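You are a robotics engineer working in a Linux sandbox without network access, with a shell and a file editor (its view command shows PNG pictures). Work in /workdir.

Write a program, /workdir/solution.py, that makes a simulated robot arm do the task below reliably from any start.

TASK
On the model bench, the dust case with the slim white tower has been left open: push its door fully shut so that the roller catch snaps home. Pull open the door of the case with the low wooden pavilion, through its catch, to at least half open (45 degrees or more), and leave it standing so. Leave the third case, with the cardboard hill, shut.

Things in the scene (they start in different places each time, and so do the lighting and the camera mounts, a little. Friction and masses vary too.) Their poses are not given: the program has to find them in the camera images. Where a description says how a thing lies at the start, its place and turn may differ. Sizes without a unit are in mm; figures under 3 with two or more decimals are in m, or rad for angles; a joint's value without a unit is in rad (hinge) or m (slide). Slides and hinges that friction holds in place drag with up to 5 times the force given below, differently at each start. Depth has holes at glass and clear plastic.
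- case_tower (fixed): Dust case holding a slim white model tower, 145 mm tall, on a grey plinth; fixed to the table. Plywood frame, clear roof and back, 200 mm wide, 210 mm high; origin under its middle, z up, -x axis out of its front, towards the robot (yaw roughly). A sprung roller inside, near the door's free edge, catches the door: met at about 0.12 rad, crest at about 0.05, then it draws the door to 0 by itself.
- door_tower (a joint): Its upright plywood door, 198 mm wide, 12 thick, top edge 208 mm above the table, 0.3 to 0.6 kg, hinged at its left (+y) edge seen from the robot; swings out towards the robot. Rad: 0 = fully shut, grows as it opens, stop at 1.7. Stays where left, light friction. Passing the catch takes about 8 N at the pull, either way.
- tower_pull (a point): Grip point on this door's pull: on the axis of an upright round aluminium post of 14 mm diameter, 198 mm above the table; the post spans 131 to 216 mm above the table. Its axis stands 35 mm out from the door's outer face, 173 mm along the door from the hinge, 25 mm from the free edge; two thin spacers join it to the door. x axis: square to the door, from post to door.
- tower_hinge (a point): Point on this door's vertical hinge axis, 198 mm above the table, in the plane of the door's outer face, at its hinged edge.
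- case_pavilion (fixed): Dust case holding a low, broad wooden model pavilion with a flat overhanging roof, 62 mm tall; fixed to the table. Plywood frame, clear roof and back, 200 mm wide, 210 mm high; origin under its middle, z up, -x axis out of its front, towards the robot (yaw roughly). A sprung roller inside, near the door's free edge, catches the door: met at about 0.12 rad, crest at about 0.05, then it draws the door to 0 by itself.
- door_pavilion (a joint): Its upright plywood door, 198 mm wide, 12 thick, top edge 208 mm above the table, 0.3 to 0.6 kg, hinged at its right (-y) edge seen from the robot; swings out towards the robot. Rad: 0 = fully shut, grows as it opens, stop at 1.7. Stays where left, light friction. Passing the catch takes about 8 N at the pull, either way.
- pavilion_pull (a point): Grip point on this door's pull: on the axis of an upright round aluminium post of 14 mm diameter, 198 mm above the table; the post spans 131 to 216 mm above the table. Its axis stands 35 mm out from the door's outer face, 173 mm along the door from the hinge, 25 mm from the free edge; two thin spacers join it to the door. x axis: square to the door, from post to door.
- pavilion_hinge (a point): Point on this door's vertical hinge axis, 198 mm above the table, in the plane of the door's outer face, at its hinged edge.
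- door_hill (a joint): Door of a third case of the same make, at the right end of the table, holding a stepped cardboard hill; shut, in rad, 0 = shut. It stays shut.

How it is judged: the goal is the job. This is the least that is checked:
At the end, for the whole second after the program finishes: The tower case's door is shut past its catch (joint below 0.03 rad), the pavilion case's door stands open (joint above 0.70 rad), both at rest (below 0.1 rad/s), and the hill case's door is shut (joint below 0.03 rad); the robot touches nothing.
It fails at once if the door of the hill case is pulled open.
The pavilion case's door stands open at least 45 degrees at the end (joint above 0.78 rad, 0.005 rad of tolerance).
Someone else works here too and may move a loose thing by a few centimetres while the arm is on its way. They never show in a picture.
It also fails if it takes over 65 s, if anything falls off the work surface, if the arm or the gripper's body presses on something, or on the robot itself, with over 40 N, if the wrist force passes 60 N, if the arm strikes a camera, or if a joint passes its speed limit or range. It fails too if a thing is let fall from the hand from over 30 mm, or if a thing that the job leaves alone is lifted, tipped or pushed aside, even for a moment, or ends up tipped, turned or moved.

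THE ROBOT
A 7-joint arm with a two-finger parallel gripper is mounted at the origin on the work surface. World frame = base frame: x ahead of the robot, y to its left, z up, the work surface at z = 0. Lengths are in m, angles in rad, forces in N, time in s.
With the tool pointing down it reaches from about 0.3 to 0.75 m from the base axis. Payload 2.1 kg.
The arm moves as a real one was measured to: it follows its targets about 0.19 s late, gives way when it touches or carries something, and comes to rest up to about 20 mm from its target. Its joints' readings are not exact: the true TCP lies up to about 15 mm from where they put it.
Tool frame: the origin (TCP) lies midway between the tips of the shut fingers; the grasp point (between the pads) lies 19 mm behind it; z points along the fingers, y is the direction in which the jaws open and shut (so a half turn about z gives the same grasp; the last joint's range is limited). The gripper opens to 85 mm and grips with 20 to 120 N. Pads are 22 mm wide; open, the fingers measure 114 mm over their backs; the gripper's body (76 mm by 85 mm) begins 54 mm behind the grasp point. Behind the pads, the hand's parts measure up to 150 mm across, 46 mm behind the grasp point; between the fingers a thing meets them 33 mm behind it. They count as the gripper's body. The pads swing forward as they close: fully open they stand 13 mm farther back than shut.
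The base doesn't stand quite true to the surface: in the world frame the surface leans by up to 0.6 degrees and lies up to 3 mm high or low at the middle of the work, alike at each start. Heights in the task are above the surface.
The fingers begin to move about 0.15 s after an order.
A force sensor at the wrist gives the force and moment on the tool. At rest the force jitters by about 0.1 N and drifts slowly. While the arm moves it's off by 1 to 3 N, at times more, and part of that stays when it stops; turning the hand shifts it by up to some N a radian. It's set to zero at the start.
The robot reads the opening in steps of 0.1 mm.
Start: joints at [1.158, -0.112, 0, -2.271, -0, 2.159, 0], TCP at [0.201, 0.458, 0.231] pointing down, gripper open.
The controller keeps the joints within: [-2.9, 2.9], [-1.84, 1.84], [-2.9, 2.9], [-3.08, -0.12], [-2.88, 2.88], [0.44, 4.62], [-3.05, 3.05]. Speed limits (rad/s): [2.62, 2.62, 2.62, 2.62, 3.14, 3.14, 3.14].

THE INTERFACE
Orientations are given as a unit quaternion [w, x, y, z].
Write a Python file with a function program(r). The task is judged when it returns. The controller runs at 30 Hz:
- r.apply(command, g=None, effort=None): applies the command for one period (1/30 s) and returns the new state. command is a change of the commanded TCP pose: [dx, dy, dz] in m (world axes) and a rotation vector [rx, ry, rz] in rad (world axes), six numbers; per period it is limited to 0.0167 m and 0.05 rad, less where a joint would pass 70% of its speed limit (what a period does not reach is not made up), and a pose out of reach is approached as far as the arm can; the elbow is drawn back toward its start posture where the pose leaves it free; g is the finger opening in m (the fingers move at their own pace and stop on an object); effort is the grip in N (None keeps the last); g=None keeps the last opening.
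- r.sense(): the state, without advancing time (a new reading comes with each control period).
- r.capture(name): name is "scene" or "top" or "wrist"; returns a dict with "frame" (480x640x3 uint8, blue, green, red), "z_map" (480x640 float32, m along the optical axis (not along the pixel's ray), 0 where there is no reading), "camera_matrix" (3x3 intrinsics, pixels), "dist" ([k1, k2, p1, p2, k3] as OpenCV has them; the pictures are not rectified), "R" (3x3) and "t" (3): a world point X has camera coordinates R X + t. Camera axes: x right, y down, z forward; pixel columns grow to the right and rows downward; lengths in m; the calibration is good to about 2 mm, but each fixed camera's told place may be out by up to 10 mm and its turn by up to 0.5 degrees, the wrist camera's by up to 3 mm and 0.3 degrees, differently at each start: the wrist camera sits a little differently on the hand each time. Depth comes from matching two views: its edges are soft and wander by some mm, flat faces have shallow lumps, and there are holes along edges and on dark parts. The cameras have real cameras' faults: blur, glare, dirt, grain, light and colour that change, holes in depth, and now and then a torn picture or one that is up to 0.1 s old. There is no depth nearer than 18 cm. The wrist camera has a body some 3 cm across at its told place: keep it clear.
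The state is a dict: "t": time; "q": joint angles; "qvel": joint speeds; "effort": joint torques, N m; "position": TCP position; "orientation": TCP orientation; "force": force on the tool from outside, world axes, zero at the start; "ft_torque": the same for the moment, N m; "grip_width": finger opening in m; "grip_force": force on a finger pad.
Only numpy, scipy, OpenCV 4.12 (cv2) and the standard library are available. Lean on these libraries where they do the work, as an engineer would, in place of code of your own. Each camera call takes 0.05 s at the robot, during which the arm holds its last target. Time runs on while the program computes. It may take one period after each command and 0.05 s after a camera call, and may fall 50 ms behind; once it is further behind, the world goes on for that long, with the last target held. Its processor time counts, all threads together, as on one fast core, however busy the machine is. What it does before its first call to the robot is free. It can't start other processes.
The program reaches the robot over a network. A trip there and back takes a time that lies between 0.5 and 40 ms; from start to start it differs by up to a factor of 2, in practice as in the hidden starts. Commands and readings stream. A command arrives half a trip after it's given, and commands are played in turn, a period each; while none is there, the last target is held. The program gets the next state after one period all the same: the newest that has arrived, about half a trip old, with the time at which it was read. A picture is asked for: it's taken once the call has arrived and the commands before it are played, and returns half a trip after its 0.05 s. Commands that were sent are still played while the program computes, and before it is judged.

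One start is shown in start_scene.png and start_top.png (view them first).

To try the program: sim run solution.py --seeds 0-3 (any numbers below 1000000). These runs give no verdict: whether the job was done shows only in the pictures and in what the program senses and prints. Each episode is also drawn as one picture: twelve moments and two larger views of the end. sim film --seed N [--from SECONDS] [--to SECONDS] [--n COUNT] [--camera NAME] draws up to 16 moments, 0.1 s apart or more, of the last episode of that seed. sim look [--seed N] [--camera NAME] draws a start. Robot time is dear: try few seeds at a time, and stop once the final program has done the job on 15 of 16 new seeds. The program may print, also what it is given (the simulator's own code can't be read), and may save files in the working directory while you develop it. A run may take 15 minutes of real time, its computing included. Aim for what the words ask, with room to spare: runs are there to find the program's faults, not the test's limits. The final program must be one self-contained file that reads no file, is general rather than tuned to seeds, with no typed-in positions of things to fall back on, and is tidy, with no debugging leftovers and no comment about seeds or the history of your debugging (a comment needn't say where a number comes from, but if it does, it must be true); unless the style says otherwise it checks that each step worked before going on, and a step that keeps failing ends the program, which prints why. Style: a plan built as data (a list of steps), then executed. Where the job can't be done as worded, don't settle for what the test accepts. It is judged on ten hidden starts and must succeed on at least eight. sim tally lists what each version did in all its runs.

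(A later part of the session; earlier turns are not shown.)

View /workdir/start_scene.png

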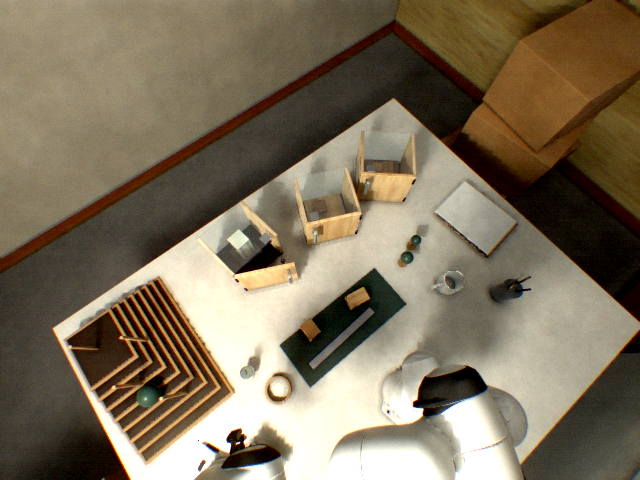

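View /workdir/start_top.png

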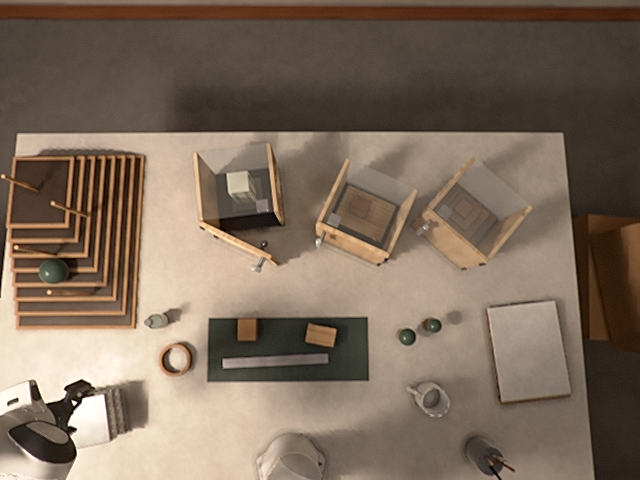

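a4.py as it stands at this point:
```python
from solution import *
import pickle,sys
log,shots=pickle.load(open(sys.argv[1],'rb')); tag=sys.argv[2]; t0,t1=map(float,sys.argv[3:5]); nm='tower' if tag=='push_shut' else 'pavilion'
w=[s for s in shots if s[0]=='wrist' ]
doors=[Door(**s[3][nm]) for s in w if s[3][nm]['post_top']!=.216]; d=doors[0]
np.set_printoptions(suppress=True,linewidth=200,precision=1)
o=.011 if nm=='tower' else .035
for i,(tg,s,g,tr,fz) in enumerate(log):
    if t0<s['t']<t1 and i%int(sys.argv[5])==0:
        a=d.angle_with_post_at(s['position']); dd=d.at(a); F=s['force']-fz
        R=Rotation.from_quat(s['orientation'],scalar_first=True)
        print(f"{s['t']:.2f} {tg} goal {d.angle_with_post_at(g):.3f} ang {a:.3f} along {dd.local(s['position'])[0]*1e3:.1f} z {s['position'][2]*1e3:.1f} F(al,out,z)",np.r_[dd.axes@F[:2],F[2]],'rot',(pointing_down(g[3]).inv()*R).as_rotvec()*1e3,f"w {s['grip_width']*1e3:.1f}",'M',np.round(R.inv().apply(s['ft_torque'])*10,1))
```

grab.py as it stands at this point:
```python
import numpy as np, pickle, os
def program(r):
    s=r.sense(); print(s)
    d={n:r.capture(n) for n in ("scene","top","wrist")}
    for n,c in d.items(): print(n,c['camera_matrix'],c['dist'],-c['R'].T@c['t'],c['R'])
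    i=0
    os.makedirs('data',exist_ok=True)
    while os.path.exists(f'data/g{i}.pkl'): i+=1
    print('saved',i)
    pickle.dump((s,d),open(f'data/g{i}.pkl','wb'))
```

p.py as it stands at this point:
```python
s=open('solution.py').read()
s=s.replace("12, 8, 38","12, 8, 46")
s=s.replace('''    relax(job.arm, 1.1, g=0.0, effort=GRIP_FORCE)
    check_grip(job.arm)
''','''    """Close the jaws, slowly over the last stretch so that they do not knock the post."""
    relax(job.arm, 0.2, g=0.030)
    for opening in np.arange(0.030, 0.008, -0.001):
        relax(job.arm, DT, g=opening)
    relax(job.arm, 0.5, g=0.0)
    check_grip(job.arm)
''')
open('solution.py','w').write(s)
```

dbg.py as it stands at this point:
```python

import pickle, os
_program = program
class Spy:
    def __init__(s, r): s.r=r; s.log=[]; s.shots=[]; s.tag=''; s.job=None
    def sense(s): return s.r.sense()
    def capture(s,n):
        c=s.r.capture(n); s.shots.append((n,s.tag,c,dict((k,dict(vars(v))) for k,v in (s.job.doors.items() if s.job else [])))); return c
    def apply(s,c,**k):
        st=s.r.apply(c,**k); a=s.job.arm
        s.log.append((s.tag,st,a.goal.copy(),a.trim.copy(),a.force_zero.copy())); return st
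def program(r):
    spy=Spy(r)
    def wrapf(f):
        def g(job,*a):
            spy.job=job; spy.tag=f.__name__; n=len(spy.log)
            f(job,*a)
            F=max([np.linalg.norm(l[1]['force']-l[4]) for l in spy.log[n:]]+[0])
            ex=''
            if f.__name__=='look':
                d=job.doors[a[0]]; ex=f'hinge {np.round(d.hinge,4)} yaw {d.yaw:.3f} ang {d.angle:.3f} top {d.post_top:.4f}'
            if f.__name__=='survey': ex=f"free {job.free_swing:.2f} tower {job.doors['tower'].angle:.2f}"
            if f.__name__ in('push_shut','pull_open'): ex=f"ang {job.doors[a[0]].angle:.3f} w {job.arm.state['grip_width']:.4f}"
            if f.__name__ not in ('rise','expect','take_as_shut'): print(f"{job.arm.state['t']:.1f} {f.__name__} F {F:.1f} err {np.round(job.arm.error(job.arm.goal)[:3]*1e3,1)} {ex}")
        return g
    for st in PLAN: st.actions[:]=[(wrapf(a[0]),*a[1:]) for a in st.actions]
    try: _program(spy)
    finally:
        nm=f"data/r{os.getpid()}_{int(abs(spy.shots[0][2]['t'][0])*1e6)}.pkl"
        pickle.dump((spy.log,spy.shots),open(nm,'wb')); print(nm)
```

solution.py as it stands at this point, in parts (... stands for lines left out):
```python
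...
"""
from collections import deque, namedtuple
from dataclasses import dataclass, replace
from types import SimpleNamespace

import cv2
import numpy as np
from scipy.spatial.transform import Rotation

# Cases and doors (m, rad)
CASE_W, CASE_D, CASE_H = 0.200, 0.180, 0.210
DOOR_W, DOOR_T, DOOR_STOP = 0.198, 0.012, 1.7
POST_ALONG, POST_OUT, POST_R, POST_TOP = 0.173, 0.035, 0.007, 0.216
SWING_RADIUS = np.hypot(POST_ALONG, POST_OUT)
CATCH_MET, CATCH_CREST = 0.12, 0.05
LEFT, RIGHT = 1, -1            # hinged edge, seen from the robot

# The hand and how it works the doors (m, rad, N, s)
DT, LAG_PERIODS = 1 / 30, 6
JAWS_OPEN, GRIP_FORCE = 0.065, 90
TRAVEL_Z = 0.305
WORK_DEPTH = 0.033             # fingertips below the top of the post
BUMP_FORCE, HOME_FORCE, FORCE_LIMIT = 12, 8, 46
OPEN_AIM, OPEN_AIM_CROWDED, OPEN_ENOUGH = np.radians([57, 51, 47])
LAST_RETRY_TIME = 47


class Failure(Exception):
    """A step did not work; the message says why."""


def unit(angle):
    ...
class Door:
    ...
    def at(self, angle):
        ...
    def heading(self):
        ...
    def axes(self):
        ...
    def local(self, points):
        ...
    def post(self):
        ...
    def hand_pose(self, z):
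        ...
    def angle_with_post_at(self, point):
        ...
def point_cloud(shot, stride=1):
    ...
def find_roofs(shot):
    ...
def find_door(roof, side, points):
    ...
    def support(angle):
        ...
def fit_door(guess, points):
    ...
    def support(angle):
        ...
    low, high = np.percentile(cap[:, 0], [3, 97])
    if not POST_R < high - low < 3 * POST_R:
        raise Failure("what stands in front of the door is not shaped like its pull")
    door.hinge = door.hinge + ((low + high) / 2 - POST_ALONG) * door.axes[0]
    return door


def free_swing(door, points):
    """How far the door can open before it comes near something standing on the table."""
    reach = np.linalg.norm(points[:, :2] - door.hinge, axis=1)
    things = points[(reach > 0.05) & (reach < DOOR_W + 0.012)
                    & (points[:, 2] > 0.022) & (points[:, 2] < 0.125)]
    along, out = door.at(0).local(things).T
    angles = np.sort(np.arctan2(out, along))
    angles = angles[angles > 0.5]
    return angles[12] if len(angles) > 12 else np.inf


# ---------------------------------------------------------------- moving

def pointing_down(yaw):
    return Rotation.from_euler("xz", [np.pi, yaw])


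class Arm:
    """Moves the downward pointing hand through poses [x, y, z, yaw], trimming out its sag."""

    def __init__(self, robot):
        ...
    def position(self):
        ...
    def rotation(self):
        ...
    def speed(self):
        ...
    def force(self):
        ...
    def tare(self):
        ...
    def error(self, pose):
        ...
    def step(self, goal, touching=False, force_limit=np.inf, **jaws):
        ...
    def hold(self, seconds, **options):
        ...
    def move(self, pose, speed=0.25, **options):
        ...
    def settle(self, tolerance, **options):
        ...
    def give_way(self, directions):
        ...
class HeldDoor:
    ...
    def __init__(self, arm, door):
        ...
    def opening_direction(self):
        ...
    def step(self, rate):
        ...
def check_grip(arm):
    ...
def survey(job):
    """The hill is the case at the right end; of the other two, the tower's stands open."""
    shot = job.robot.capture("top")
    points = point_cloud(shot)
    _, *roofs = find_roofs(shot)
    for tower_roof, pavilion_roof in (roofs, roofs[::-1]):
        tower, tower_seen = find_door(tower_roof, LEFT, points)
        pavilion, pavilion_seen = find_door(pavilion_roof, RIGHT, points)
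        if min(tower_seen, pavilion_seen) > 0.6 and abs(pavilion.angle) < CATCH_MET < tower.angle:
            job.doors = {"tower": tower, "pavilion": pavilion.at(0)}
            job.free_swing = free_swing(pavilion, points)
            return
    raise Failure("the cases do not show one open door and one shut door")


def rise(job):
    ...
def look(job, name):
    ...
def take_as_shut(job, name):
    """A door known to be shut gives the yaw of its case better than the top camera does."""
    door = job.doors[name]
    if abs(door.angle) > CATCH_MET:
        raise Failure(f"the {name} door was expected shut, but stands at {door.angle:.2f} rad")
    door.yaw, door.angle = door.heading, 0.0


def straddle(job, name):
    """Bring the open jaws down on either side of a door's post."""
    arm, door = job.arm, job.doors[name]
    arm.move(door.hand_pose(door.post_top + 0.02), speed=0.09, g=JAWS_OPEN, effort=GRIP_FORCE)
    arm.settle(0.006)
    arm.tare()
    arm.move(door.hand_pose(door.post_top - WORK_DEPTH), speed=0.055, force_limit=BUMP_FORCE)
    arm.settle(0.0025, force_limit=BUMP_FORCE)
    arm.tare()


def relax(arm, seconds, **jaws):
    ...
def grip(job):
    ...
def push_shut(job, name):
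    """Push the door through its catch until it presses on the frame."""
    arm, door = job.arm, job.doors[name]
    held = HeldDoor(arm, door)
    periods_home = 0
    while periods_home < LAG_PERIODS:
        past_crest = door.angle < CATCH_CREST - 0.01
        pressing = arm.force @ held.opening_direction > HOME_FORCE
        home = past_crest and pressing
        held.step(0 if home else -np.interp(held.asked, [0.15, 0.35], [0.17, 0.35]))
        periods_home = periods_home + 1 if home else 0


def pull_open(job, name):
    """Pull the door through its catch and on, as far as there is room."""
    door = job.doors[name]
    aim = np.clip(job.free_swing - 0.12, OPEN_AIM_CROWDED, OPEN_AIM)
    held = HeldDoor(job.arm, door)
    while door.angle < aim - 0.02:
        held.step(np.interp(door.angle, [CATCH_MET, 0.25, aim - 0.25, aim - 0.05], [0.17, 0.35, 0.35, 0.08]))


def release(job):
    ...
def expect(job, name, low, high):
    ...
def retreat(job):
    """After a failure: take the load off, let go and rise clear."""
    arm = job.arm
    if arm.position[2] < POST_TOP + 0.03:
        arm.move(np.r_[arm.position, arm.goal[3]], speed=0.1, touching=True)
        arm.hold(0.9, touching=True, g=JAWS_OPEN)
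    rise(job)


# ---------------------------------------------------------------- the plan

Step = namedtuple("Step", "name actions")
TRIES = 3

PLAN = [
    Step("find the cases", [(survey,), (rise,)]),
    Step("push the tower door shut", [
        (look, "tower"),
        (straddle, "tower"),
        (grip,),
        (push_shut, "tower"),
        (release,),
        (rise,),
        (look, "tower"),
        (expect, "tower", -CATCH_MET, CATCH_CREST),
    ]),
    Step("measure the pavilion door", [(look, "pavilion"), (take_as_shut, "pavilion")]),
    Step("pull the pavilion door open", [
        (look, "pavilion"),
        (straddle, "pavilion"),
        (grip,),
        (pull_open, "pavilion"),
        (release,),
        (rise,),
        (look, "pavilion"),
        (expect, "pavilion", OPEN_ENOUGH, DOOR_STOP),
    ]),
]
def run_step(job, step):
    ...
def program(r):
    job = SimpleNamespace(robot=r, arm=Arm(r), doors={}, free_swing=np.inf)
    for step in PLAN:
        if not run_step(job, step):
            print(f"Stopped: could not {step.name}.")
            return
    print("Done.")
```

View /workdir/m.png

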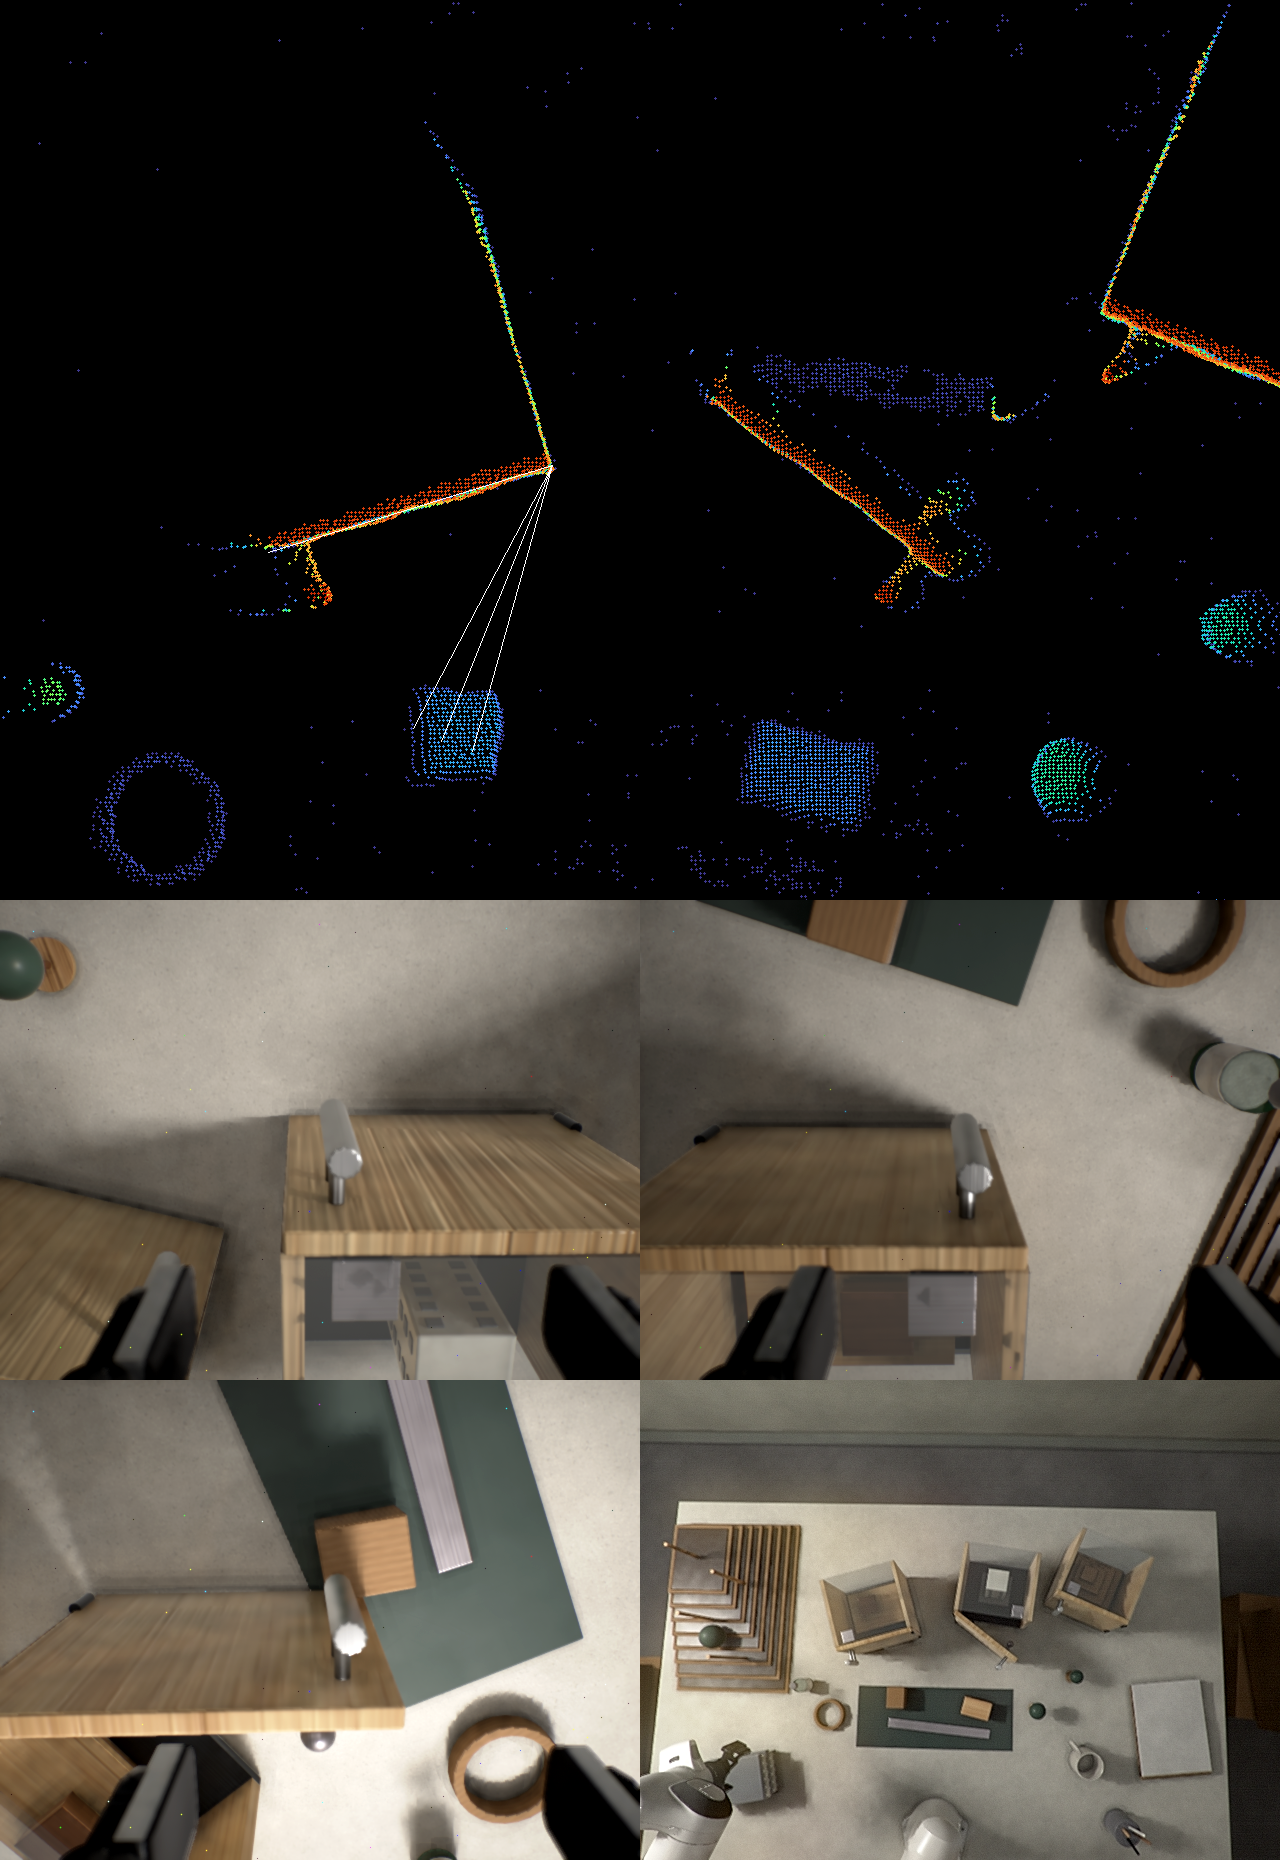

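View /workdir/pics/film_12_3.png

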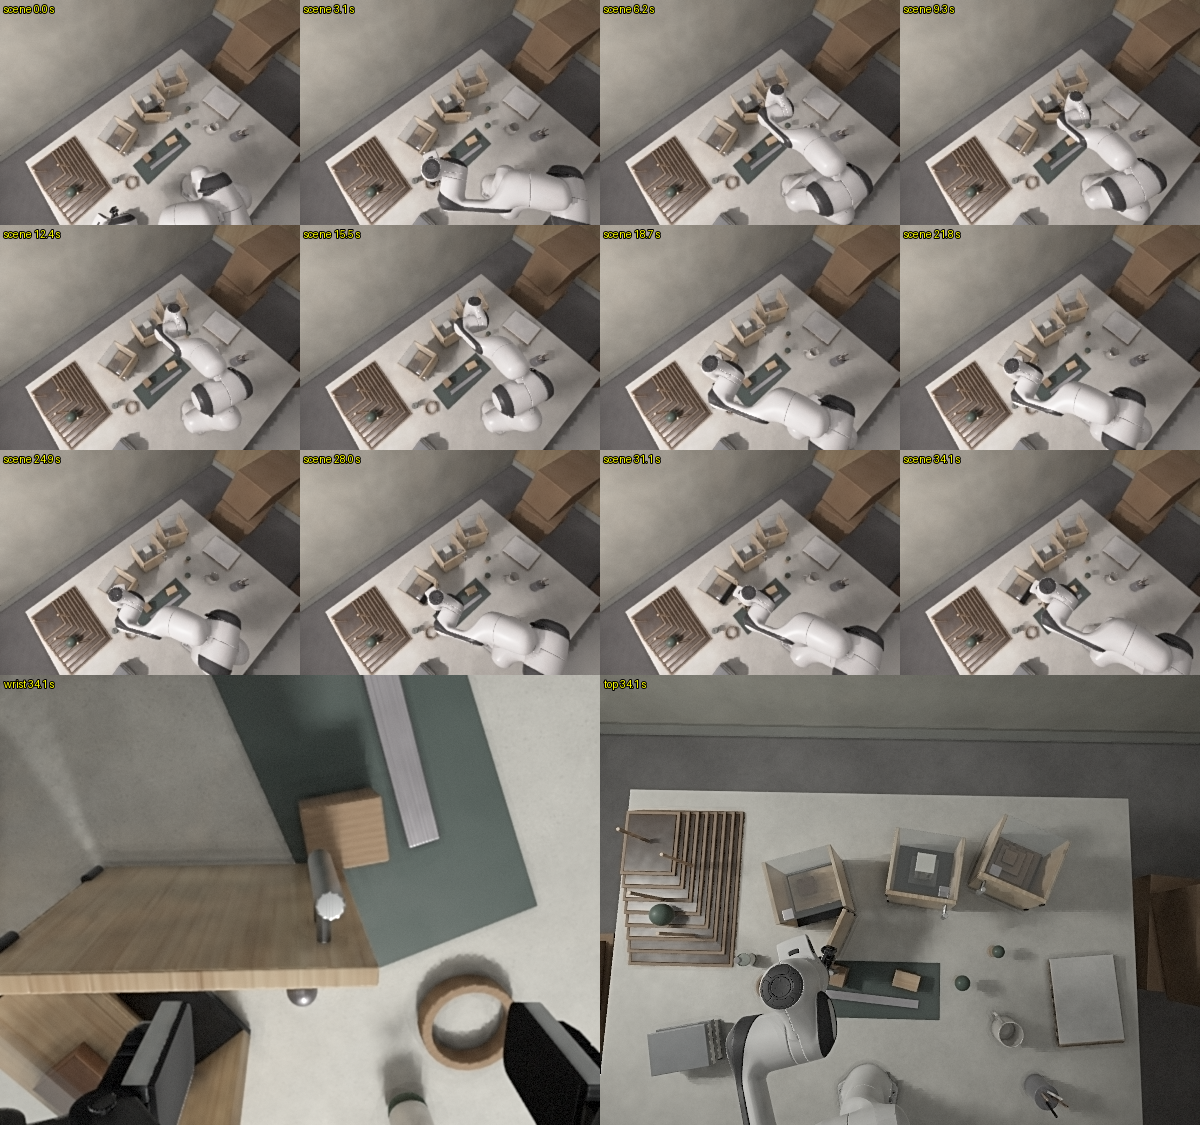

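```bash
cd /workdir; python3 a4.py data/r7621_106060.pkl pull_open 27.8 30.2 2; sim film --seed 3 --from 27.6 --to 30.6 --n 12 --camera wrist
cat > a7.py <<'E'
from solution import *
import pickle,sys
log,shots=pickle.load(open(sys.argv[1],'rb'))
w=[s for s in shots if s[0]=='wrist']
d=Door(**w[-3][3]['pavilion']).at(0)
ims=[]
for s in (w[-3],w[-1]):
    P=point_cloud(s[2]); P=P[P[:,2]<.12];P=P[np.argsort(P[:,2])]; l=d.local(P)
    img=np.zeros((750,750,3),np.uint8); u=(l[:,0]*2500+50).astype(int); v=(l[:,1]*2500+50).astype(int); m=(u>=0)&(u<750)&(v>=0)&(v<750)
    img[v[m],u[m]]=cv2.applyColorMap(np.clip((P[m,2])/.08*255,0,255).astype(np.uint8)[:,None],cv2.COLORMAP_TURBO)[:,0]
    for a in (.7,.785,.88): cv2.line(img,(50,50),tuple((50+2500*.198*unit(a)).astype(int).tolist()),(255,255,255))
    ims.append(img)
cv2.imwrite('m.png',np.hstack(ims))
E
python3 a7.py data/r7621_106060.pkl
```

View /workdir/m.png

View /workdir/pics/part_3_0.png

```text
27.84 pull_open goal 0.634 ang 0.440 along 175.9 z 189.8 F(al,out,z) [ 4.5 -4.8  1.6] rot [-11.6  23.9  61.1] w 12.0 M [10.9  6.5 -8.3]
27.91 pull_open goal 0.656 ang 0.464 along 175.9 z 189.8 F(al,out,z) [ 5.  -5.9  0.9] rot [-11.7  23.   61.3] w 12.0 M [11.   6.7 -8.4]
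27.98 pull_open goal 0.679 ang 0.488 along 175.8 z 189.7 F(al,out,z) [ 3.9 -5.   0.9] rot [-11.9  22.1  61.3] w 12.0 M [11.1  6.9 -8.4]
28.04 pull_open goal 0.702 ang 0.512 along 175.8 z 189.7 F(al,out,z) [ 5.  -5.1  1.3] rot [-12.1  21.2  61.3] w 12.0 M [10.9  7.  -8.4]
28.11 pull_open goal 0.725 ang 0.537 along 175.7 z 189.6 F(al,out,z) [ 4.3 -5.2  1.1] rot [-12.2  20.4  61.2] w 12.0 M [10.8  7.1 -8.4]
28.18 pull_open goal 0.747 ang 0.561 along 175.7 z 189.6 F(al,out,z) [ 3.9 -5.4  0.8] rot [-12.3  19.6  61.1] w 12.0 M [10.4  7.1 -8.3]
28.24 pull_open goal 0.770 ang 0.585 along 175.6 z 189.6 F(al,out,z) [ 3.9 -4.6  0.3] rot [-12.4  18.8  60.9] w 12.0 M [ 9.9  7.  -8.2]
28.31 pull_open goal 0.793 ang 0.609 along 175.6 z 189.5 F(al,out,z) [ 4.7 -5.1  0.9] rot [-12.5  18.1  60.8] w 12.0 M [ 9.7  7.1 -8.1]
28.38 pull_open goal 0.816 ang 0.632 along 175.5 z 189.5 F(al,out,z) [ 4.1 -5.   1.5] rot [-12.5  17.4  60.3] w 12.0 M [ 9.1  7.1 -8. ]
28.44 pull_open goal 0.838 ang 0.656 along 175.5 z 189.4 F(al,out,z) [ 3.6 -5.7  1. ] rot [-12.4  16.9  59.5] w 12.0 M [ 8.5  7.1 -7.9]
28.51 pull_open goal 0.859 ang 0.679 along 175.4 z 189.4 F(al,out,z) [ 4.1 -6.1  1.2] rot [-12.3  16.5  58.5] w 12.0 M [ 8.   7.  -7.8]
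28.57 pull_open goal 0.877 ang 0.702 along 175.4 z 189.4 F(al,out,z) [ 3.8 -5.7  0.8] rot [-12.1  15.9  57.7] w 12.0 M [ 8.1  6.9 -7.7]
28.64 pull_open goal 0.894 ang 0.725 along 175.3 z 189.4 F(al,out,z) [ 4.  -5.3  0.9] rot [-12.   15.3  57.4] w 12.0 M [ 8.1  6.7 -7.6]
28.71 pull_open goal 0.909 ang 0.747 along 175.3 z 189.3 F(al,out,z) [ 4.5 -5.   1.1] rot [-11.8  14.9  57. ] w 12.0 M [ 8.2  6.8 -7.5]
28.77 pull_open goal 0.921 ang 0.767 along 175.2 z 189.3 F(al,out,z) [ 4.1 -5.1  1.9] rot [-11.6  14.4  55.5] w 12.0 M [ 8.1  6.4 -7.3]
28.84 pull_open goal 0.932 ang 0.787 along 175.2 z 189.3 F(al,out,z) [ 4.3 -4.3  0.8] rot [-11.3  13.9  53.6] w 12.0 M [ 8.   5.8 -6.9]
28.91 pull_open goal 0.941 ang 0.804 along 175.1 z 189.2 F(al,out,z) [ 4.2 -4.3  0.9] rot [-11.1  13.3  51.2] w 12.0 M [ 7.8  5.2 -6.5]
28.98 pull_open goal 0.949 ang 0.820 along 175.1 z 189.2 F(al,out,z) [ 4.1 -3.7  1.4] rot [-10.8  12.7  48.6] w 12.0 M [ 7.6  4.5 -6.1]
29.04 pull_open goal 0.956 ang 0.834 along 175.0 z 189.2 F(al,out,z) [ 4.  -3.7  1.8] rot [-10.5  12.   45.7] w 12.0 M [ 7.4  3.9 -5.6]
29.11 pull_open goal 0.961 ang 0.847 along 175.0 z 189.2 F(al,out,z) [ 4.1 -3.5  1.8] rot [-10.3  11.5  42.9] w 12.0 M [ 7.2  3.2 -5.1]
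29.18 pull_open goal 0.966 ang 0.857 along 175.0 z 189.2 F(al,out,z) [ 4.5 -3.4  1.4] rot [-10.1  10.9  40. ] w 12.0 M [ 7.   2.6 -4.7]
29.24 pull_open goal 0.971 ang 0.867 along 175.0 z 189.2 F(al,out,z) [ 4.4 -3.   2.1] rot [-9.9 10.3 37.2] w 12.0 M [ 6.8  2.  -4.2]
29.31 release goal 0.966 ang 0.875 along 175.0 z 189.2 F(al,out,z) [ 4.5 -2.9  2.7] rot [-9.7  9.9 26. ] w 12.0 M [ 6.6  1.6 -3.9]
29.38 release goal 0.953 ang 0.882 along 174.9 z 189.2 F(al,out,z) [ 4.3 -2.6  2.6] rot [-9.5  9.7 17. ] w 12.0 M [ 6.6  1.  -3.7]
29.44 release goal 0.935 ang 0.887 along 174.9 z 189.2 F(al,out,z) [ 4.2 -2.6  2.3] rot [-9.4  9.7 12. ] w 12.0 M [ 6.8  0.7 -3.7]
29.51 release goal 0.914 ang 0.888 along 174.9 z 189.2 F(al,out,z) [ 3.7 -1.9  2.1] rot [-9.5  9.7  9.9] w 12.0 M [ 5.8 -1.2 -3.5]
29.57 release goal 0.894 ang 0.887 along 175.0 z 189.2 F(al,out,z) [ 1.7 -1.5  0.6] rot [-9.6  9.5  9.4] w 12.0 M [ 0.9 -2.6 -3.4]
29.64 release goal 0.878 ang 0.886 along 175.1 z 189.2 F(al,out,z) [-0.9 -1.8 -0.4] rot [-10.1   8.7   8.3] w 12.0 M [-5.5 -1.2 -3.1]
29.71 release goal 0.868 ang 0.884 along 175.1 z 189.2 F(al,out,z) [-1.7 -1.5 -0.6] rot [-11.2   7.3   6.8] w 12.0 M [-6.7 -1.2 -2.6]
29.77 release goal 0.867 ang 0.880 along 175.0 z 189.2 F(al,out,z) [-0.2 -1.1  0.1] rot [-12.5   5.4   4.2] w 12.0 M [-3.1 -2.5 -1.9]
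29.84 release goal 0.867 ang 0.875 along 175.0 z 189.2 F(al,out,z) [ 0.9 -0.1  1.4] rot [-13.7   3.5   1.3] w 12.0 M [ 0.2 -3.9 -0.9]
29.91 release goal 0.867 ang 0.872 along 175.0 z 189.2 F(al,out,z) [0.7 0.3 2.3] rot [-14.7   1.9  -0.7] w 12.0 M [ 2.  -4.5 -0.3]
29.98 release goal 0.867 ang 0.872 along 174.9 z 189.2 F(al,out,z) [1.1 0.2 1.8] rot [-15.4   1.   -1.1] w 12.0 M [ 2.7 -3.6 -0.4]
30.04 release goal 0.867 ang 0.872 along 174.9 z 189.2 F(al,out,z) [ 1.  -0.   1.7] rot [-15.5   0.9  -0.3] w 12.0 M [ 2.4 -3.2 -0.7]
30.11 release goal 0.867 ang 0.872 along 174.9 z 189.3 F(al,out,z) [0.9 0.  1.7] rot [-15.6   0.7   0.4] w 12.0 M [ 2.1 -2.9 -0.8]
30.18 release goal 0.867 ang 0.872 along 175.0 z 189.2 F(al,out,z) [ 0.7 -0.   1.6] rot [-15.7   0.4   1.2] w 12.0 M [ 1.6 -2.5 -0.9]
picture: /workdir/pics/part_1_3.png
```

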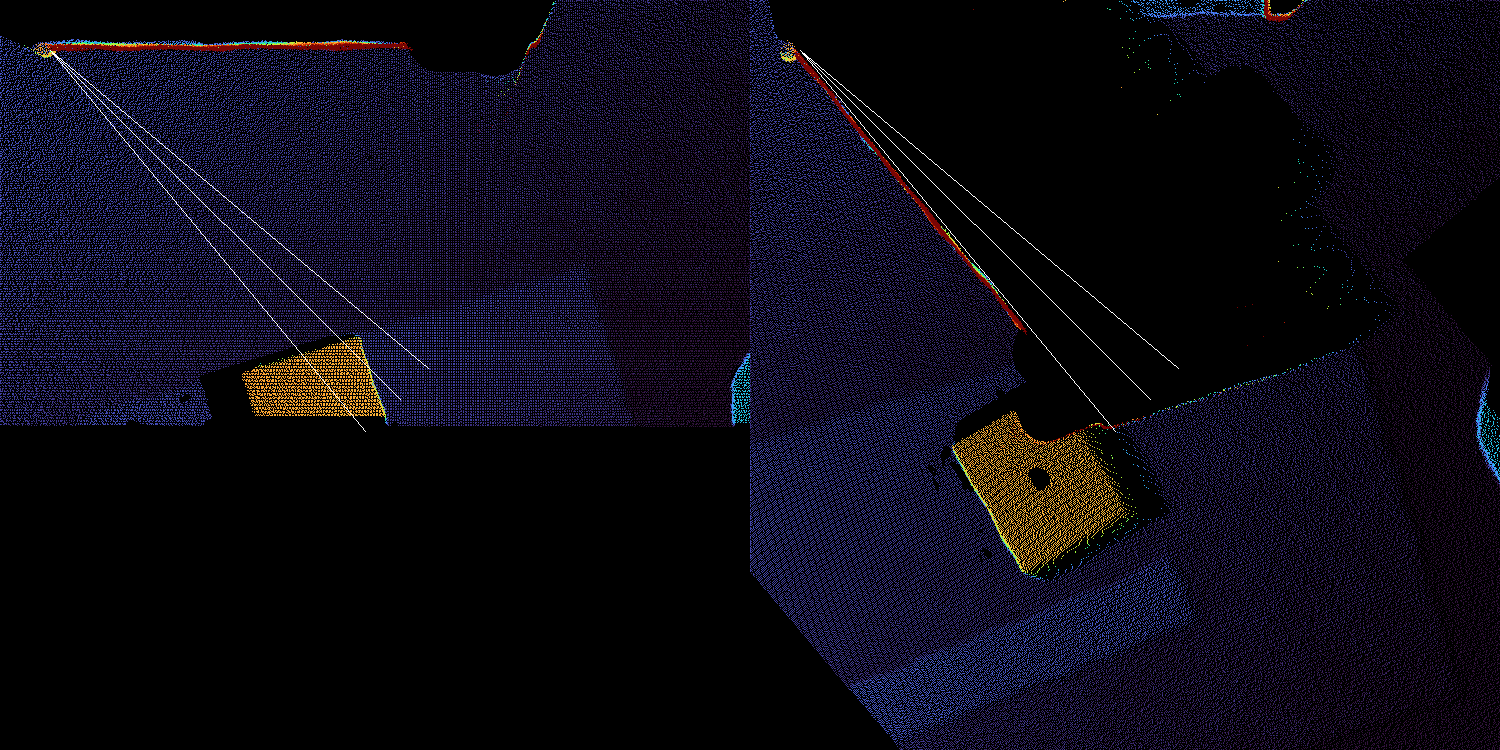

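```text
The path /workdir/pics/part_3_0.png does not exist. Please provide a valid path.
```

```bash
cd /workdir; cat > grab.py <<'E'
import pickle
def program(r):
    c=r.capture('top'); n=f"data/top_{int(abs(c['t'][0])*1e7)}.pkl"
    pickle.dump(c,open(n,'wb')); print(n)
E
sim run grab.py --seeds 6-45 > grab.log; grep -c top_ grab.log
cat > a8.py <<'E'
from solution import *
import pickle,re
cv2.setNumThreads(1)
txt=open('grab.log').read()
for sd,f in re.findall(r'seed (\d+): ran.*?(data/top_\d+.pkl)',txt,re.S):
    c=pickle.load(open(f,'rb'))
    class R: capture=lambda s,n:c
    job=SimpleNamespace(robot=R())
    try: survey(job)
    except Failure as e: print(sd,'FAIL',e); continue
    P=point_cloud(c); o=''
    for n,d in job.doors.items():
        l=d.at(0).local(P); r=np.hypot(*l.T); a=np.arctan2(l[:,1],l[:,0])
        m=(P[:,2]>.025)&(P[:,2]<.125)&(r>.05)
        if n=='tower':
            k=m&(a>.3)&(a<d.angle-.3); o+=f" tower ang {d.angle:.2f} hinge {d.hinge.round(2)} nearest {np.sort(np.r_[r[k],[9]*16])[15]:.3f}"
        else:
            k=m&(a>.45)&(a<1.05); o+=f" | pav hinge {d.hinge.round(2)} yaw {d.yaw:.2f} nearest {np.sort(np.r_[r[k],[9]*16])[15]:.3f} free {job.free_swing:.2f}"
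    print(sd,o)
E
python3 a8.py
```

```text
40
6  tower ang 0.50 hinge [0.58 0.31] nearest 9.000 | pav hinge [ 0.63 -0.18] yaw 0.16 nearest 0.297 free 2.93
7  tower ang 0.70 hinge [ 0.61 -0.05] nearest 0.364 | pav hinge [0.63 0.04] yaw 0.47 nearest 0.267 free 2.09
8  tower ang 0.68 hinge [0.61 0.27] nearest 0.452 | pav hinge [ 0.65 -0.2 ] yaw -0.12 nearest 0.395 free 2.78
9  tower ang 0.70 hinge [ 0.64 -0.05] nearest 0.366 | pav hinge [0.64 0.03] yaw 0.31 nearest 0.318 free 2.43
10  tower ang 0.98 hinge [0.64 0.2 ] nearest 0.572 | pav hinge [ 0.61 -0.25] yaw 0.09 nearest 0.309 free 2.00
11  tower ang 0.78 hinge [0.61 0.29] nearest 0.446 | pav hinge [ 0.55 -0.32] yaw -0.14 nearest 0.284 free 1.79
12  tower ang 0.90 hinge [ 0.61 -0.08] nearest 0.287 | pav hinge [0.46 0.11] yaw -0.26 nearest 0.225 free 1.62
13  tower ang 0.98 hinge [ 0.64 -0.02] nearest 0.367 | pav hinge [0.64 0.01] yaw -0.17 nearest 0.459 free 2.27
14  tower ang 0.76 hinge [ 0.6 -0. ] nearest 0.339 | pav hinge [0.67 0.13] yaw 0.44 nearest 0.598 free 2.25
15  tower ang 0.98 hinge [0.67 0.23] nearest 0.449 | pav hinge [ 0.65 -0.31] yaw 0.24 nearest 0.367 free 2.29
16  tower ang 0.90 hinge [ 0.62 -0.05] nearest 0.366 | pav hinge [0.59 0.15] yaw 0.16 nearest 0.302 free inf
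17  tower ang 0.46 hinge [0.62 0.2 ] nearest 9.000 | pav hinge [ 0.6 -0.3] yaw 0.24 nearest 0.329 free 2.48
18  tower ang 0.50 hinge [ 0.66 -0.09] nearest 9.000 | pav hinge [ 0.63 -0.03] yaw 0.03 nearest 0.403 free 2.55
19  tower ang 0.94 hinge [ 0.65 -0.05] nearest 0.383 | pav hinge [0.63 0.15] yaw 0.45 nearest 0.550 free inf
20  tower ang 0.70 hinge [ 0.61 -0.07] nearest 0.331 | pav hinge [0.62 0.07] yaw 0.63 nearest 0.267 free 2.06
21  tower ang 0.82 hinge [0.58 0.38] nearest 0.707 | pav hinge [ 0.63 -0.17] yaw -0.16 nearest 0.407 free 2.72
22  tower ang 0.76 hinge [ 0.62 -0.14] nearest 0.296 | pav hinge [0.62 0.04] yaw 0.49 nearest 0.265 free 2.41
23  tower ang 0.72 hinge [0.58 0.33] nearest 0.474 | pav hinge [ 0.6  -0.17] yaw -0.16 nearest 0.363 free inf
24  tower ang 0.90 hinge [ 0.62 -0.14] nearest 0.343 | pav hinge [0.58 0.01] yaw -0.09 nearest 0.395 free 2.89
25  tower ang 0.58 hinge [0.51 0.33] nearest 9.000 | pav hinge [ 0.6  -0.24] yaw 0.37 nearest 0.292 free 2.55
26  tower ang 0.54 hinge [0.58 0.31] nearest 9.000 | pav hinge [ 0.6  -0.28] yaw 0.14 nearest 0.333 free 2.19
27  tower ang 0.98 hinge [0.67 0.07] nearest 0.362 | pav hinge [0.63 0.1 ] yaw 0.30 nearest 0.572 free 2.17
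28  tower ang 0.88 hinge [0.59 0.32] nearest 0.462 | pav hinge [ 0.61 -0.21] yaw 0.44 nearest 0.270 free 2.37
29  tower ang 0.60 hinge [0.54 0.29] nearest 9.000 | pav hinge [ 0.57 -0.2 ] yaw 0.42 nearest 0.227 free inf
30  tower ang 0.76 hinge [0.57 0.21] nearest 0.601 | pav hinge [ 0.59 -0.24] yaw -0.19 nearest 0.334 free 2.30
31  tower ang 0.60 hinge [ 0.66 -0.03] nearest 9.000 | pav hinge [0.64 0.1 ] yaw -0.33 nearest 0.384 free inf
32  tower ang 0.70 hinge [ 0.61 -0.02] nearest 0.577 | pav hinge [0.62 0.03] yaw 0.38 nearest 0.281 free 2.14
33  tower ang 0.74 hinge [ 0.61 -0.02] nearest 0.264 | pav hinge [0.61 0.12] yaw 0.47 nearest 0.229 free 2.51
34  tower ang 0.98 hinge [0.52 0.38] nearest 0.306 | pav hinge [ 0.6 -0.2] yaw -0.09 nearest 0.382 free 2.37
35  tower ang 0.96 hinge [ 0.6  -0.01] nearest 0.437 | pav hinge [0.62 0.05] yaw 0.12 nearest 0.382 free 2.36
36  tower ang 0.52 hinge [0.57 0.35] nearest 9.000 | pav hinge [ 0.62 -0.3 ] yaw 0.03 nearest 0.291 free 2.55
37  tower ang 0.50 hinge [ 0.62 -0.08] nearest 9.000 | pav hinge [0.62 0.  ] yaw -0.21 nearest 0.395 free 2.84
38  tower ang 0.72 hinge [0.63 0.22] nearest 0.549 | pav hinge [ 0.63 -0.21] yaw -0.31 nearest 0.331 free 2.99
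39  tower ang 0.78 hinge [ 0.61 -0.1 ] nearest 0.178 | pav hinge [0.61 0.12] yaw 0.38 nearest 0.545 free inf
40  tower ang 0.82 hinge [ 0.61 -0.1 ] nearest 0.428 | pav hinge [0.6  0.01] yaw -0.28 nearest 0.404 free 3.05
41  tower ang 0.78 hinge [0.68 0.21] nearest 0.599 | pav hinge [ 0.64 -0.3 ] yaw 0.26 nearest 0.359 free 2.11
42  tower ang 0.68 hinge [0.61 0.35] nearest 0.535 | pav hinge [ 0.58 -0.19] yaw -0.19 nearest 0.385 free inf
43  tower ang 0.70 hinge [0.61 0.24] nearest 0.914 | pav hinge [ 0.6  -0.19] yaw -0.26 nearest 0.325 free inf
44  tower ang 0.78 hinge [0.53 0.25] nearest 0.411 | pav hinge [ 0.6  -0.19] yaw 0.37 nearest 0.248 free 2.85
45  tower ang 0.78 hinge [0.61 0.31] nearest 0.637 | pav hinge [ 0.62 -0.19] yaw 0.30 nearest 0.265 free 2.56
```

```bash
cd /workdir; cat > a9.py <<'E'
from solution import *
import pickle,re
txt=open('grab.log').read()
f=dict(re.findall(r'seed (\d+): ran.*?(data/top_\d+.pkl)',txt,re.S))['39']
c=pickle.load(open(f,'rb'))
class R: capture=lambda s,n:c
job=SimpleNamespace(robot=R()); survey(job)
P=point_cloud(c); P=P[(P[:,2]>.012)&(P[:,2]<.25)]; P=P[np.argsort(P[:,2])]
img=np.zeros((900,1280,3),np.uint8)
def px(X): return np.stack([(0.32-X[...,1])*1500,(0.85-X[...,0])*1500],-1).astype(int)
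col=cv2.applyColorMap((P[:,2]/.25*255).astype(np.uint8)[:,None],cv2.COLORMAP_TURBO)[:,0]
for a,cc in zip(px(P),col): cv2.circle(img,tuple(map(int,a)),1,cc.tolist(),-1)
d=job.doors['tower']
for a in (0,.3,.48,.78): cv2.line(img,tuple(map(int,px(d.hinge))),tuple(map(int,px(d.hinge+DOOR_W*d.at(a).axes[0]))),(255,255,255))
cv2.imwrite('m.png',np.vstack([img,cv2.resize(c['frame'],None,fx=2,fy=2)[200:800]]))
E
python3 a9.py
```

View /workdir/m.png

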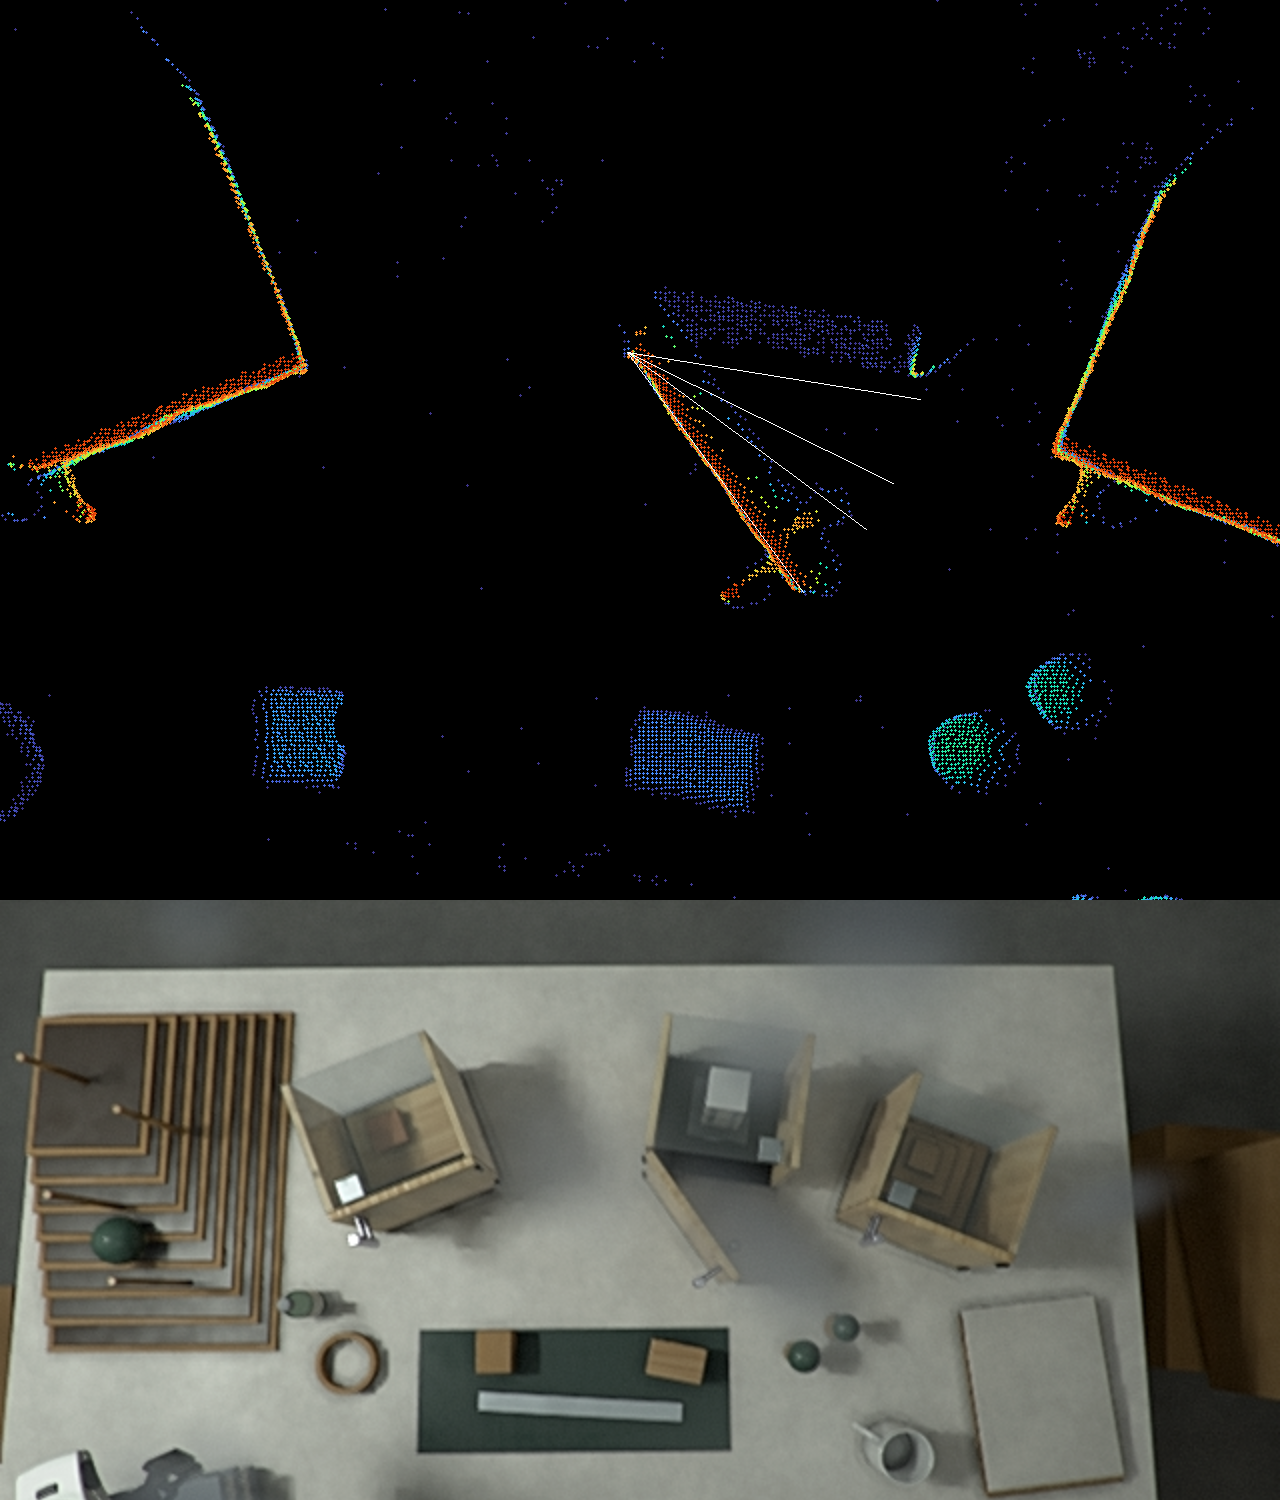

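```bash
cd /workdir; cat > p.py <<'E'
s=open('solution.py').read()
def rep(a,b):
    global s
    assert s.count(a)==1,a
    s=s.replace(a,b)
a=s.index('def free_swing'); b=s.index('# ---------------------------------------------------------------- moving')
s=s[:a]+'''def free_swing(door, points):
    """The angle at which the shut door, opening, would first touch something."""
    along, out = door.local(points).T
    angles = np.arctan2(out, along)
    swept = (np.hypot(along, out) < DOOR_W + 0.004) & (out > 0.02) & (angles > 0.35)
    if swept.sum() < 5000:
        raise Failure("the wrist camera does not see the table in front of the door")
    height = points[:, 2] - (door.post_top - POST_TOP)
    standing = swept & (height > 0.012) & (height < POST_TOP)
    # The stray points along soft depth edges have few neighbours.
    neighbours = KDTree(points[standing]).query_ball_point(points[standing], 0.002, return_length=True)
    solid = np.sort(angles[standing][neighbours >= 10])
    return solid[10] if len(solid) > 50 else DOOR_STOP


'''+s[b:]
rep("from scipy.spatial.transform","from scipy.spatial import KDTree\nfrom scipy.spatial.transform")
rep("OPEN_AIM, OPEN_AIM_CROWDED, OPEN_ENOUGH = np.radians([57, 51, 47])\n",
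    "OPEN_AIM, OPEN_LEAST_AIM, OPEN_ENOUGH = np.radians([57, 46, 45])\nSWING_CLEARANCE = 0.035        # kept between the opened door and anything in its way\n")
rep("            job.free_swing = free_swing(pavilion, points)\n","")
rep('''def straddle(job''','''def choose_opening(job, name):
    """Look over the table that the door will sweep, and choose how far to open it."""
    arm, door = job.arm, job.doors[name]
    arm.move(door.hand_pose(TRAVEL_Z) + np.r_[0.05 * door.axes[1], 0, 0], speed=0.09)
    arm.settle(0.015)
    room = free_swing(door, point_cloud(job.robot.capture("wrist")))
    job.opening = min(OPEN_AIM, room - SWING_CLEARANCE)
    if job.opening < OPEN_LEAST_AIM:
        raise Failure(f"something stands in the door's way at {np.degrees(room):.0f} degrees; "
                      "opening it half way would push that aside")


def straddle(job''')
rep("door.angle < CATCH_CREST - 0.01","door.angle < CATCH_CREST")
rep('''    """Pull the door through its catch and on, as far as there is room."""
    door = job.doors[name]
    aim = np.clip(job.free_swing - 0.12, OPEN_AIM_CROWDED, OPEN_AIM)
''','''    """Pull the door slowly through its catch, then on to the chosen opening."""
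    door, aim = job.doors[name], job.opening
''')
rep("        held.step(np.interp(door.angle, [CATCH_MET, 0.25, aim - 0.25, aim - 0.05], [0.17, 0.35, 0.35, 0.08]))",
"        held.step(np.interp(door.angle, [CATCH_MET, 0.25, aim - 0.25, aim - 0.05],\n                            [0.17, 0.35, 0.35, 0.08]))")
rep('-CATCH_MET, CATCH_CREST),','-CATCH_MET, CATCH_MET / 2),')
rep('''    Step("measure the pavilion door", [(look, "pavilion"), (take_as_shut, "pavilion")]),''',
'''    Step("find room for the pavilion door", [
        (look, "pavilion"),
        (take_as_shut, "pavilion"),
        (choose_opening, "pavilion"),
    ]),''')
rep("free_swing=np.inf","opening=None")
open('solution.py','w').write(s)
d=open('dbg.py').read()
d=d.replace("free {job.free_swing:.2f} ","").replace("            if f.__name__ in('push","            if f.__name__=='choose_opening': ex=f'aim {job.opening:.3f}'\n            if f.__name__ in('push")
open('dbg.py','w').write(d)
E
python3 p.py; cat > a10.py <<'E'
from solution import *
import pickle,glob,time
for f in glob.glob('data/r[679]*.pkl'):
    log,shots=pickle.load(open(f,'rb'))
    w=[s for s in shots if s[0]=='wrist']
    d=Door(**w[-3][3]['pavilion']).at(0); t=time.time()
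    print(f,[round(free_swing(d,point_cloud(s[2])),3) for s in w[-6:-2]],time.time()-t)
E
python3 a10.py; cat solution.py dbg.py > t.py; sim run t.py --seeds 3,12,29
```

```text
data/r7622_99781.pkl [1.7, 1.7, 1.7, 1.7] 0.1469125747680664
data/r7621_106060.pkl [np.float64(0.759), np.float64(0.76), np.float64(0.76), np.float64(0.762)] 0.36408305168151855
data/r6619_110555.pkl [np.float64(1.994), np.float64(1.988), np.float64(1.963), np.float64(1.968)] 0.1893913745880127
data/r7620_84512.pkl [1.7, 1.7, 1.7, 1.7] 0.1644454002380371
data/r9710_103828.pkl [1.7, 1.7, 1.7, 1.7] 0.1806623935699463
data/r7624_125387.pkl [1.7, 1.7, 1.7, 1.7] 0.16261911392211914
seed 3: ran (29.69 s, 1.32 s of it while the program computed)
  peaks (forces smoothed over 0.04 s; joint_speed as a share of its limit): {'wrist_N': 18.61, 'joint_speed': 0.27}
  printed:
    0.0 survey F 0.0 err [0. 0. 0.] tower 0.52
    5.3 look F 3.0 err [-0.8  0.7 -1.8] hinge [ 0.5842 -0.0589] yaw -0.122 ang 0.537 top 0.2232
    8.3 straddle F 1.7 err [ 1.3 -0.5  3.9] 
    9.8 grip F 3.1 err [-1.9 -2.6  1.8] 
    13.3 push_shut F 28.7 err [ 30.  -13.6   2.7] ang 0.015 w 0.0120
    14.9 release F 18.9 err [-3.8  1.6  0.1] 
    16.7 look F 1.0 err [ 0.6 -1.8 -0.3] hinge [ 0.5832 -0.0588] yaw -0.122 ang 0.024 top 0.2243
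    tower door seen at 0.02 rad
    19.4 look F 2.7 err [ 1.1 -1.4  0.2] hinge [0.5415 0.0488] yaw 0.297 ang -0.013 top 0.2244
    find room for the pavilion door: something stands in the door's way at 44 degrees; opening it half way would push that aside
    22.9 look F 1.2 err [-5.9 -3.2  1.8] hinge [0.5413 0.0497] yaw 0.284 ang -0.001 top 0.2243
    find room for the pavilion door: something stands in the door's way at 44 degrees; opening it half way would push that aside
    26.4 look F 1.3 err [-3.6 -2.6  1.3] hinge [0.5416 0.0495] yaw 0.283 ang 0.001 top 0.2243
    find room for the pavilion door: something stands in the door's way at 44 degrees; opening it half way would push that aside
    Stopped: could not find room for the pavilion door.
    data/r16182_106060.pkl
seed 12: ran (37.83 s, 1.19 s of it while the program computed)
  peaks (forces smoothed over 0.04 s; joint_speed as a share of its limit): {'wrist_N': 17.01, 'joint_speed': 0.27}
  printed:
    0.0 survey F 0.0 err [0. 0. 0.] tower 0.90
    5.3 look F 3.0 err [-1.1  0.6 -1.8] hinge [ 0.6076 -0.0983] yaw -0.227 ang 0.936 top 0.2242
    8.3 straddle F 2.0 err [ 1.3 -0.4  4.1] 
    9.8 grip F 1.6 err [-1.9 -1.1  1.9] 
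    14.4 push_shut F 18.3 err [ 27.1 -14.2   2.3] ang -0.000 w 0.0120
    16.0 release F 17.7 err [-3.9  1.6  0.1] 
    17.9 look F 1.8 err [-0.5 -2.4  0.2] hinge [ 0.6056 -0.099 ] yaw -0.227 ang 0.012 top 0.2256
    tower door seen at 0.01 rad
    21.0 look F 2.7 err [-0.2  0.4 -0.8] hinge [0.4667 0.0981] yaw -0.262 ang -0.001 top 0.2259
    22.3 choose_opening F 1.8 err [ 0.2  3.2 -0.7] aim 0.995
    23.8 look F 1.6 err [-3.5 -3.5  0.8] hinge [0.4659 0.0983] yaw -0.263 ang -0.004 top 0.2258
    26.9 straddle F 1.9 err [1.9 1.2 2. ] 
    28.4 grip F 5.0 err [-1.3 -2.8  0.5] 
    33.0 pull_open F 16.9 err [-10.2 -14.9   0.9] ang 0.977 w 0.0118
    34.6 release F 3.8 err [-0.4  0.2  0.6] 
    36.5 look F 1.9 err [-0.7 -0.3  0.3] hinge [0.4658 0.098 ] yaw -0.263 ang 0.994 top 0.2240
    pavilion door seen at 0.99 rad
    Done.
    data/r16181_112854.pkl
seed 29: ran (34.73 s, 1.15 s of it while the program computed)
  peaks (forces smoothed over 0.04 s; joint_speed as a share of its limit): {'wrist_N': 22.52, 'joint_speed': 0.26}
  printed:
    0.0 survey F 0.0 err [0. 0. 0.] tower 0.60
    4.2 look F 2.6 err [-0.7  1.2 -0.2] hinge [0.5535 0.2784] yaw 0.349 ang 0.595 top 0.2256
    7.3 straddle F 2.1 err [1.8 0.4 3.1] 
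    8.7 grip F 2.7 err [-0.2 -2.1  0.9] 
    12.7 push_shut F 33.9 err [39.3  3.5  3.9] ang 0.007 w 0.0118
    14.3 release F 21.7 err [-4.7 -0.8  0.2] 
    16.1 look F 1.6 err [ 1.5 -1.1 -0.4] hinge [0.552  0.2778] yaw 0.349 ang 0.012 top 0.2268
    tower door seen at 0.01 rad
    17.9 look F 4.4 err [ 0.8 -2.1  1.9] hinge [ 0.5715 -0.2079] yaw 0.419 ang -0.016 top 0.2255
    19.1 choose_opening F 2.1 err [ 4.2  0.1 -1.2] aim 0.995
    20.7 look F 2.0 err [-4.4  0.4  1. ] hinge [ 0.5711 -0.2081] yaw 0.402 ang -0.002 top 0.2252
    23.8 straddle F 1.9 err [ 1.4 -0.3  3.5] 
    25.2 grip F 7.0 err [-4.7 -2.7  2. ] 
    29.9 pull_open F 23.5 err [ -3.9 -14.4  -0.1] ang 0.980 w 0.0120
    31.4 release F 6.5 err [-1.9 -0.9  1.2] 
    33.3 look F 2.4 err [-0.3 -0.7 -0.2] hinge [ 0.5685 -0.2101] yaw 0.402 ang 0.991 top 0.2243
    pavilion door seen at 0.99 rad
    Done.
    data/r16183_78125.pkl
seed 3 drawn, picture: /workdir/pics/film_55_3.png
seed 12 drawn, picture: /workdir/pics/film_55_12.png
seed 29 drawn, picture: /workdir/pics/film_55_29.png
3 run
```

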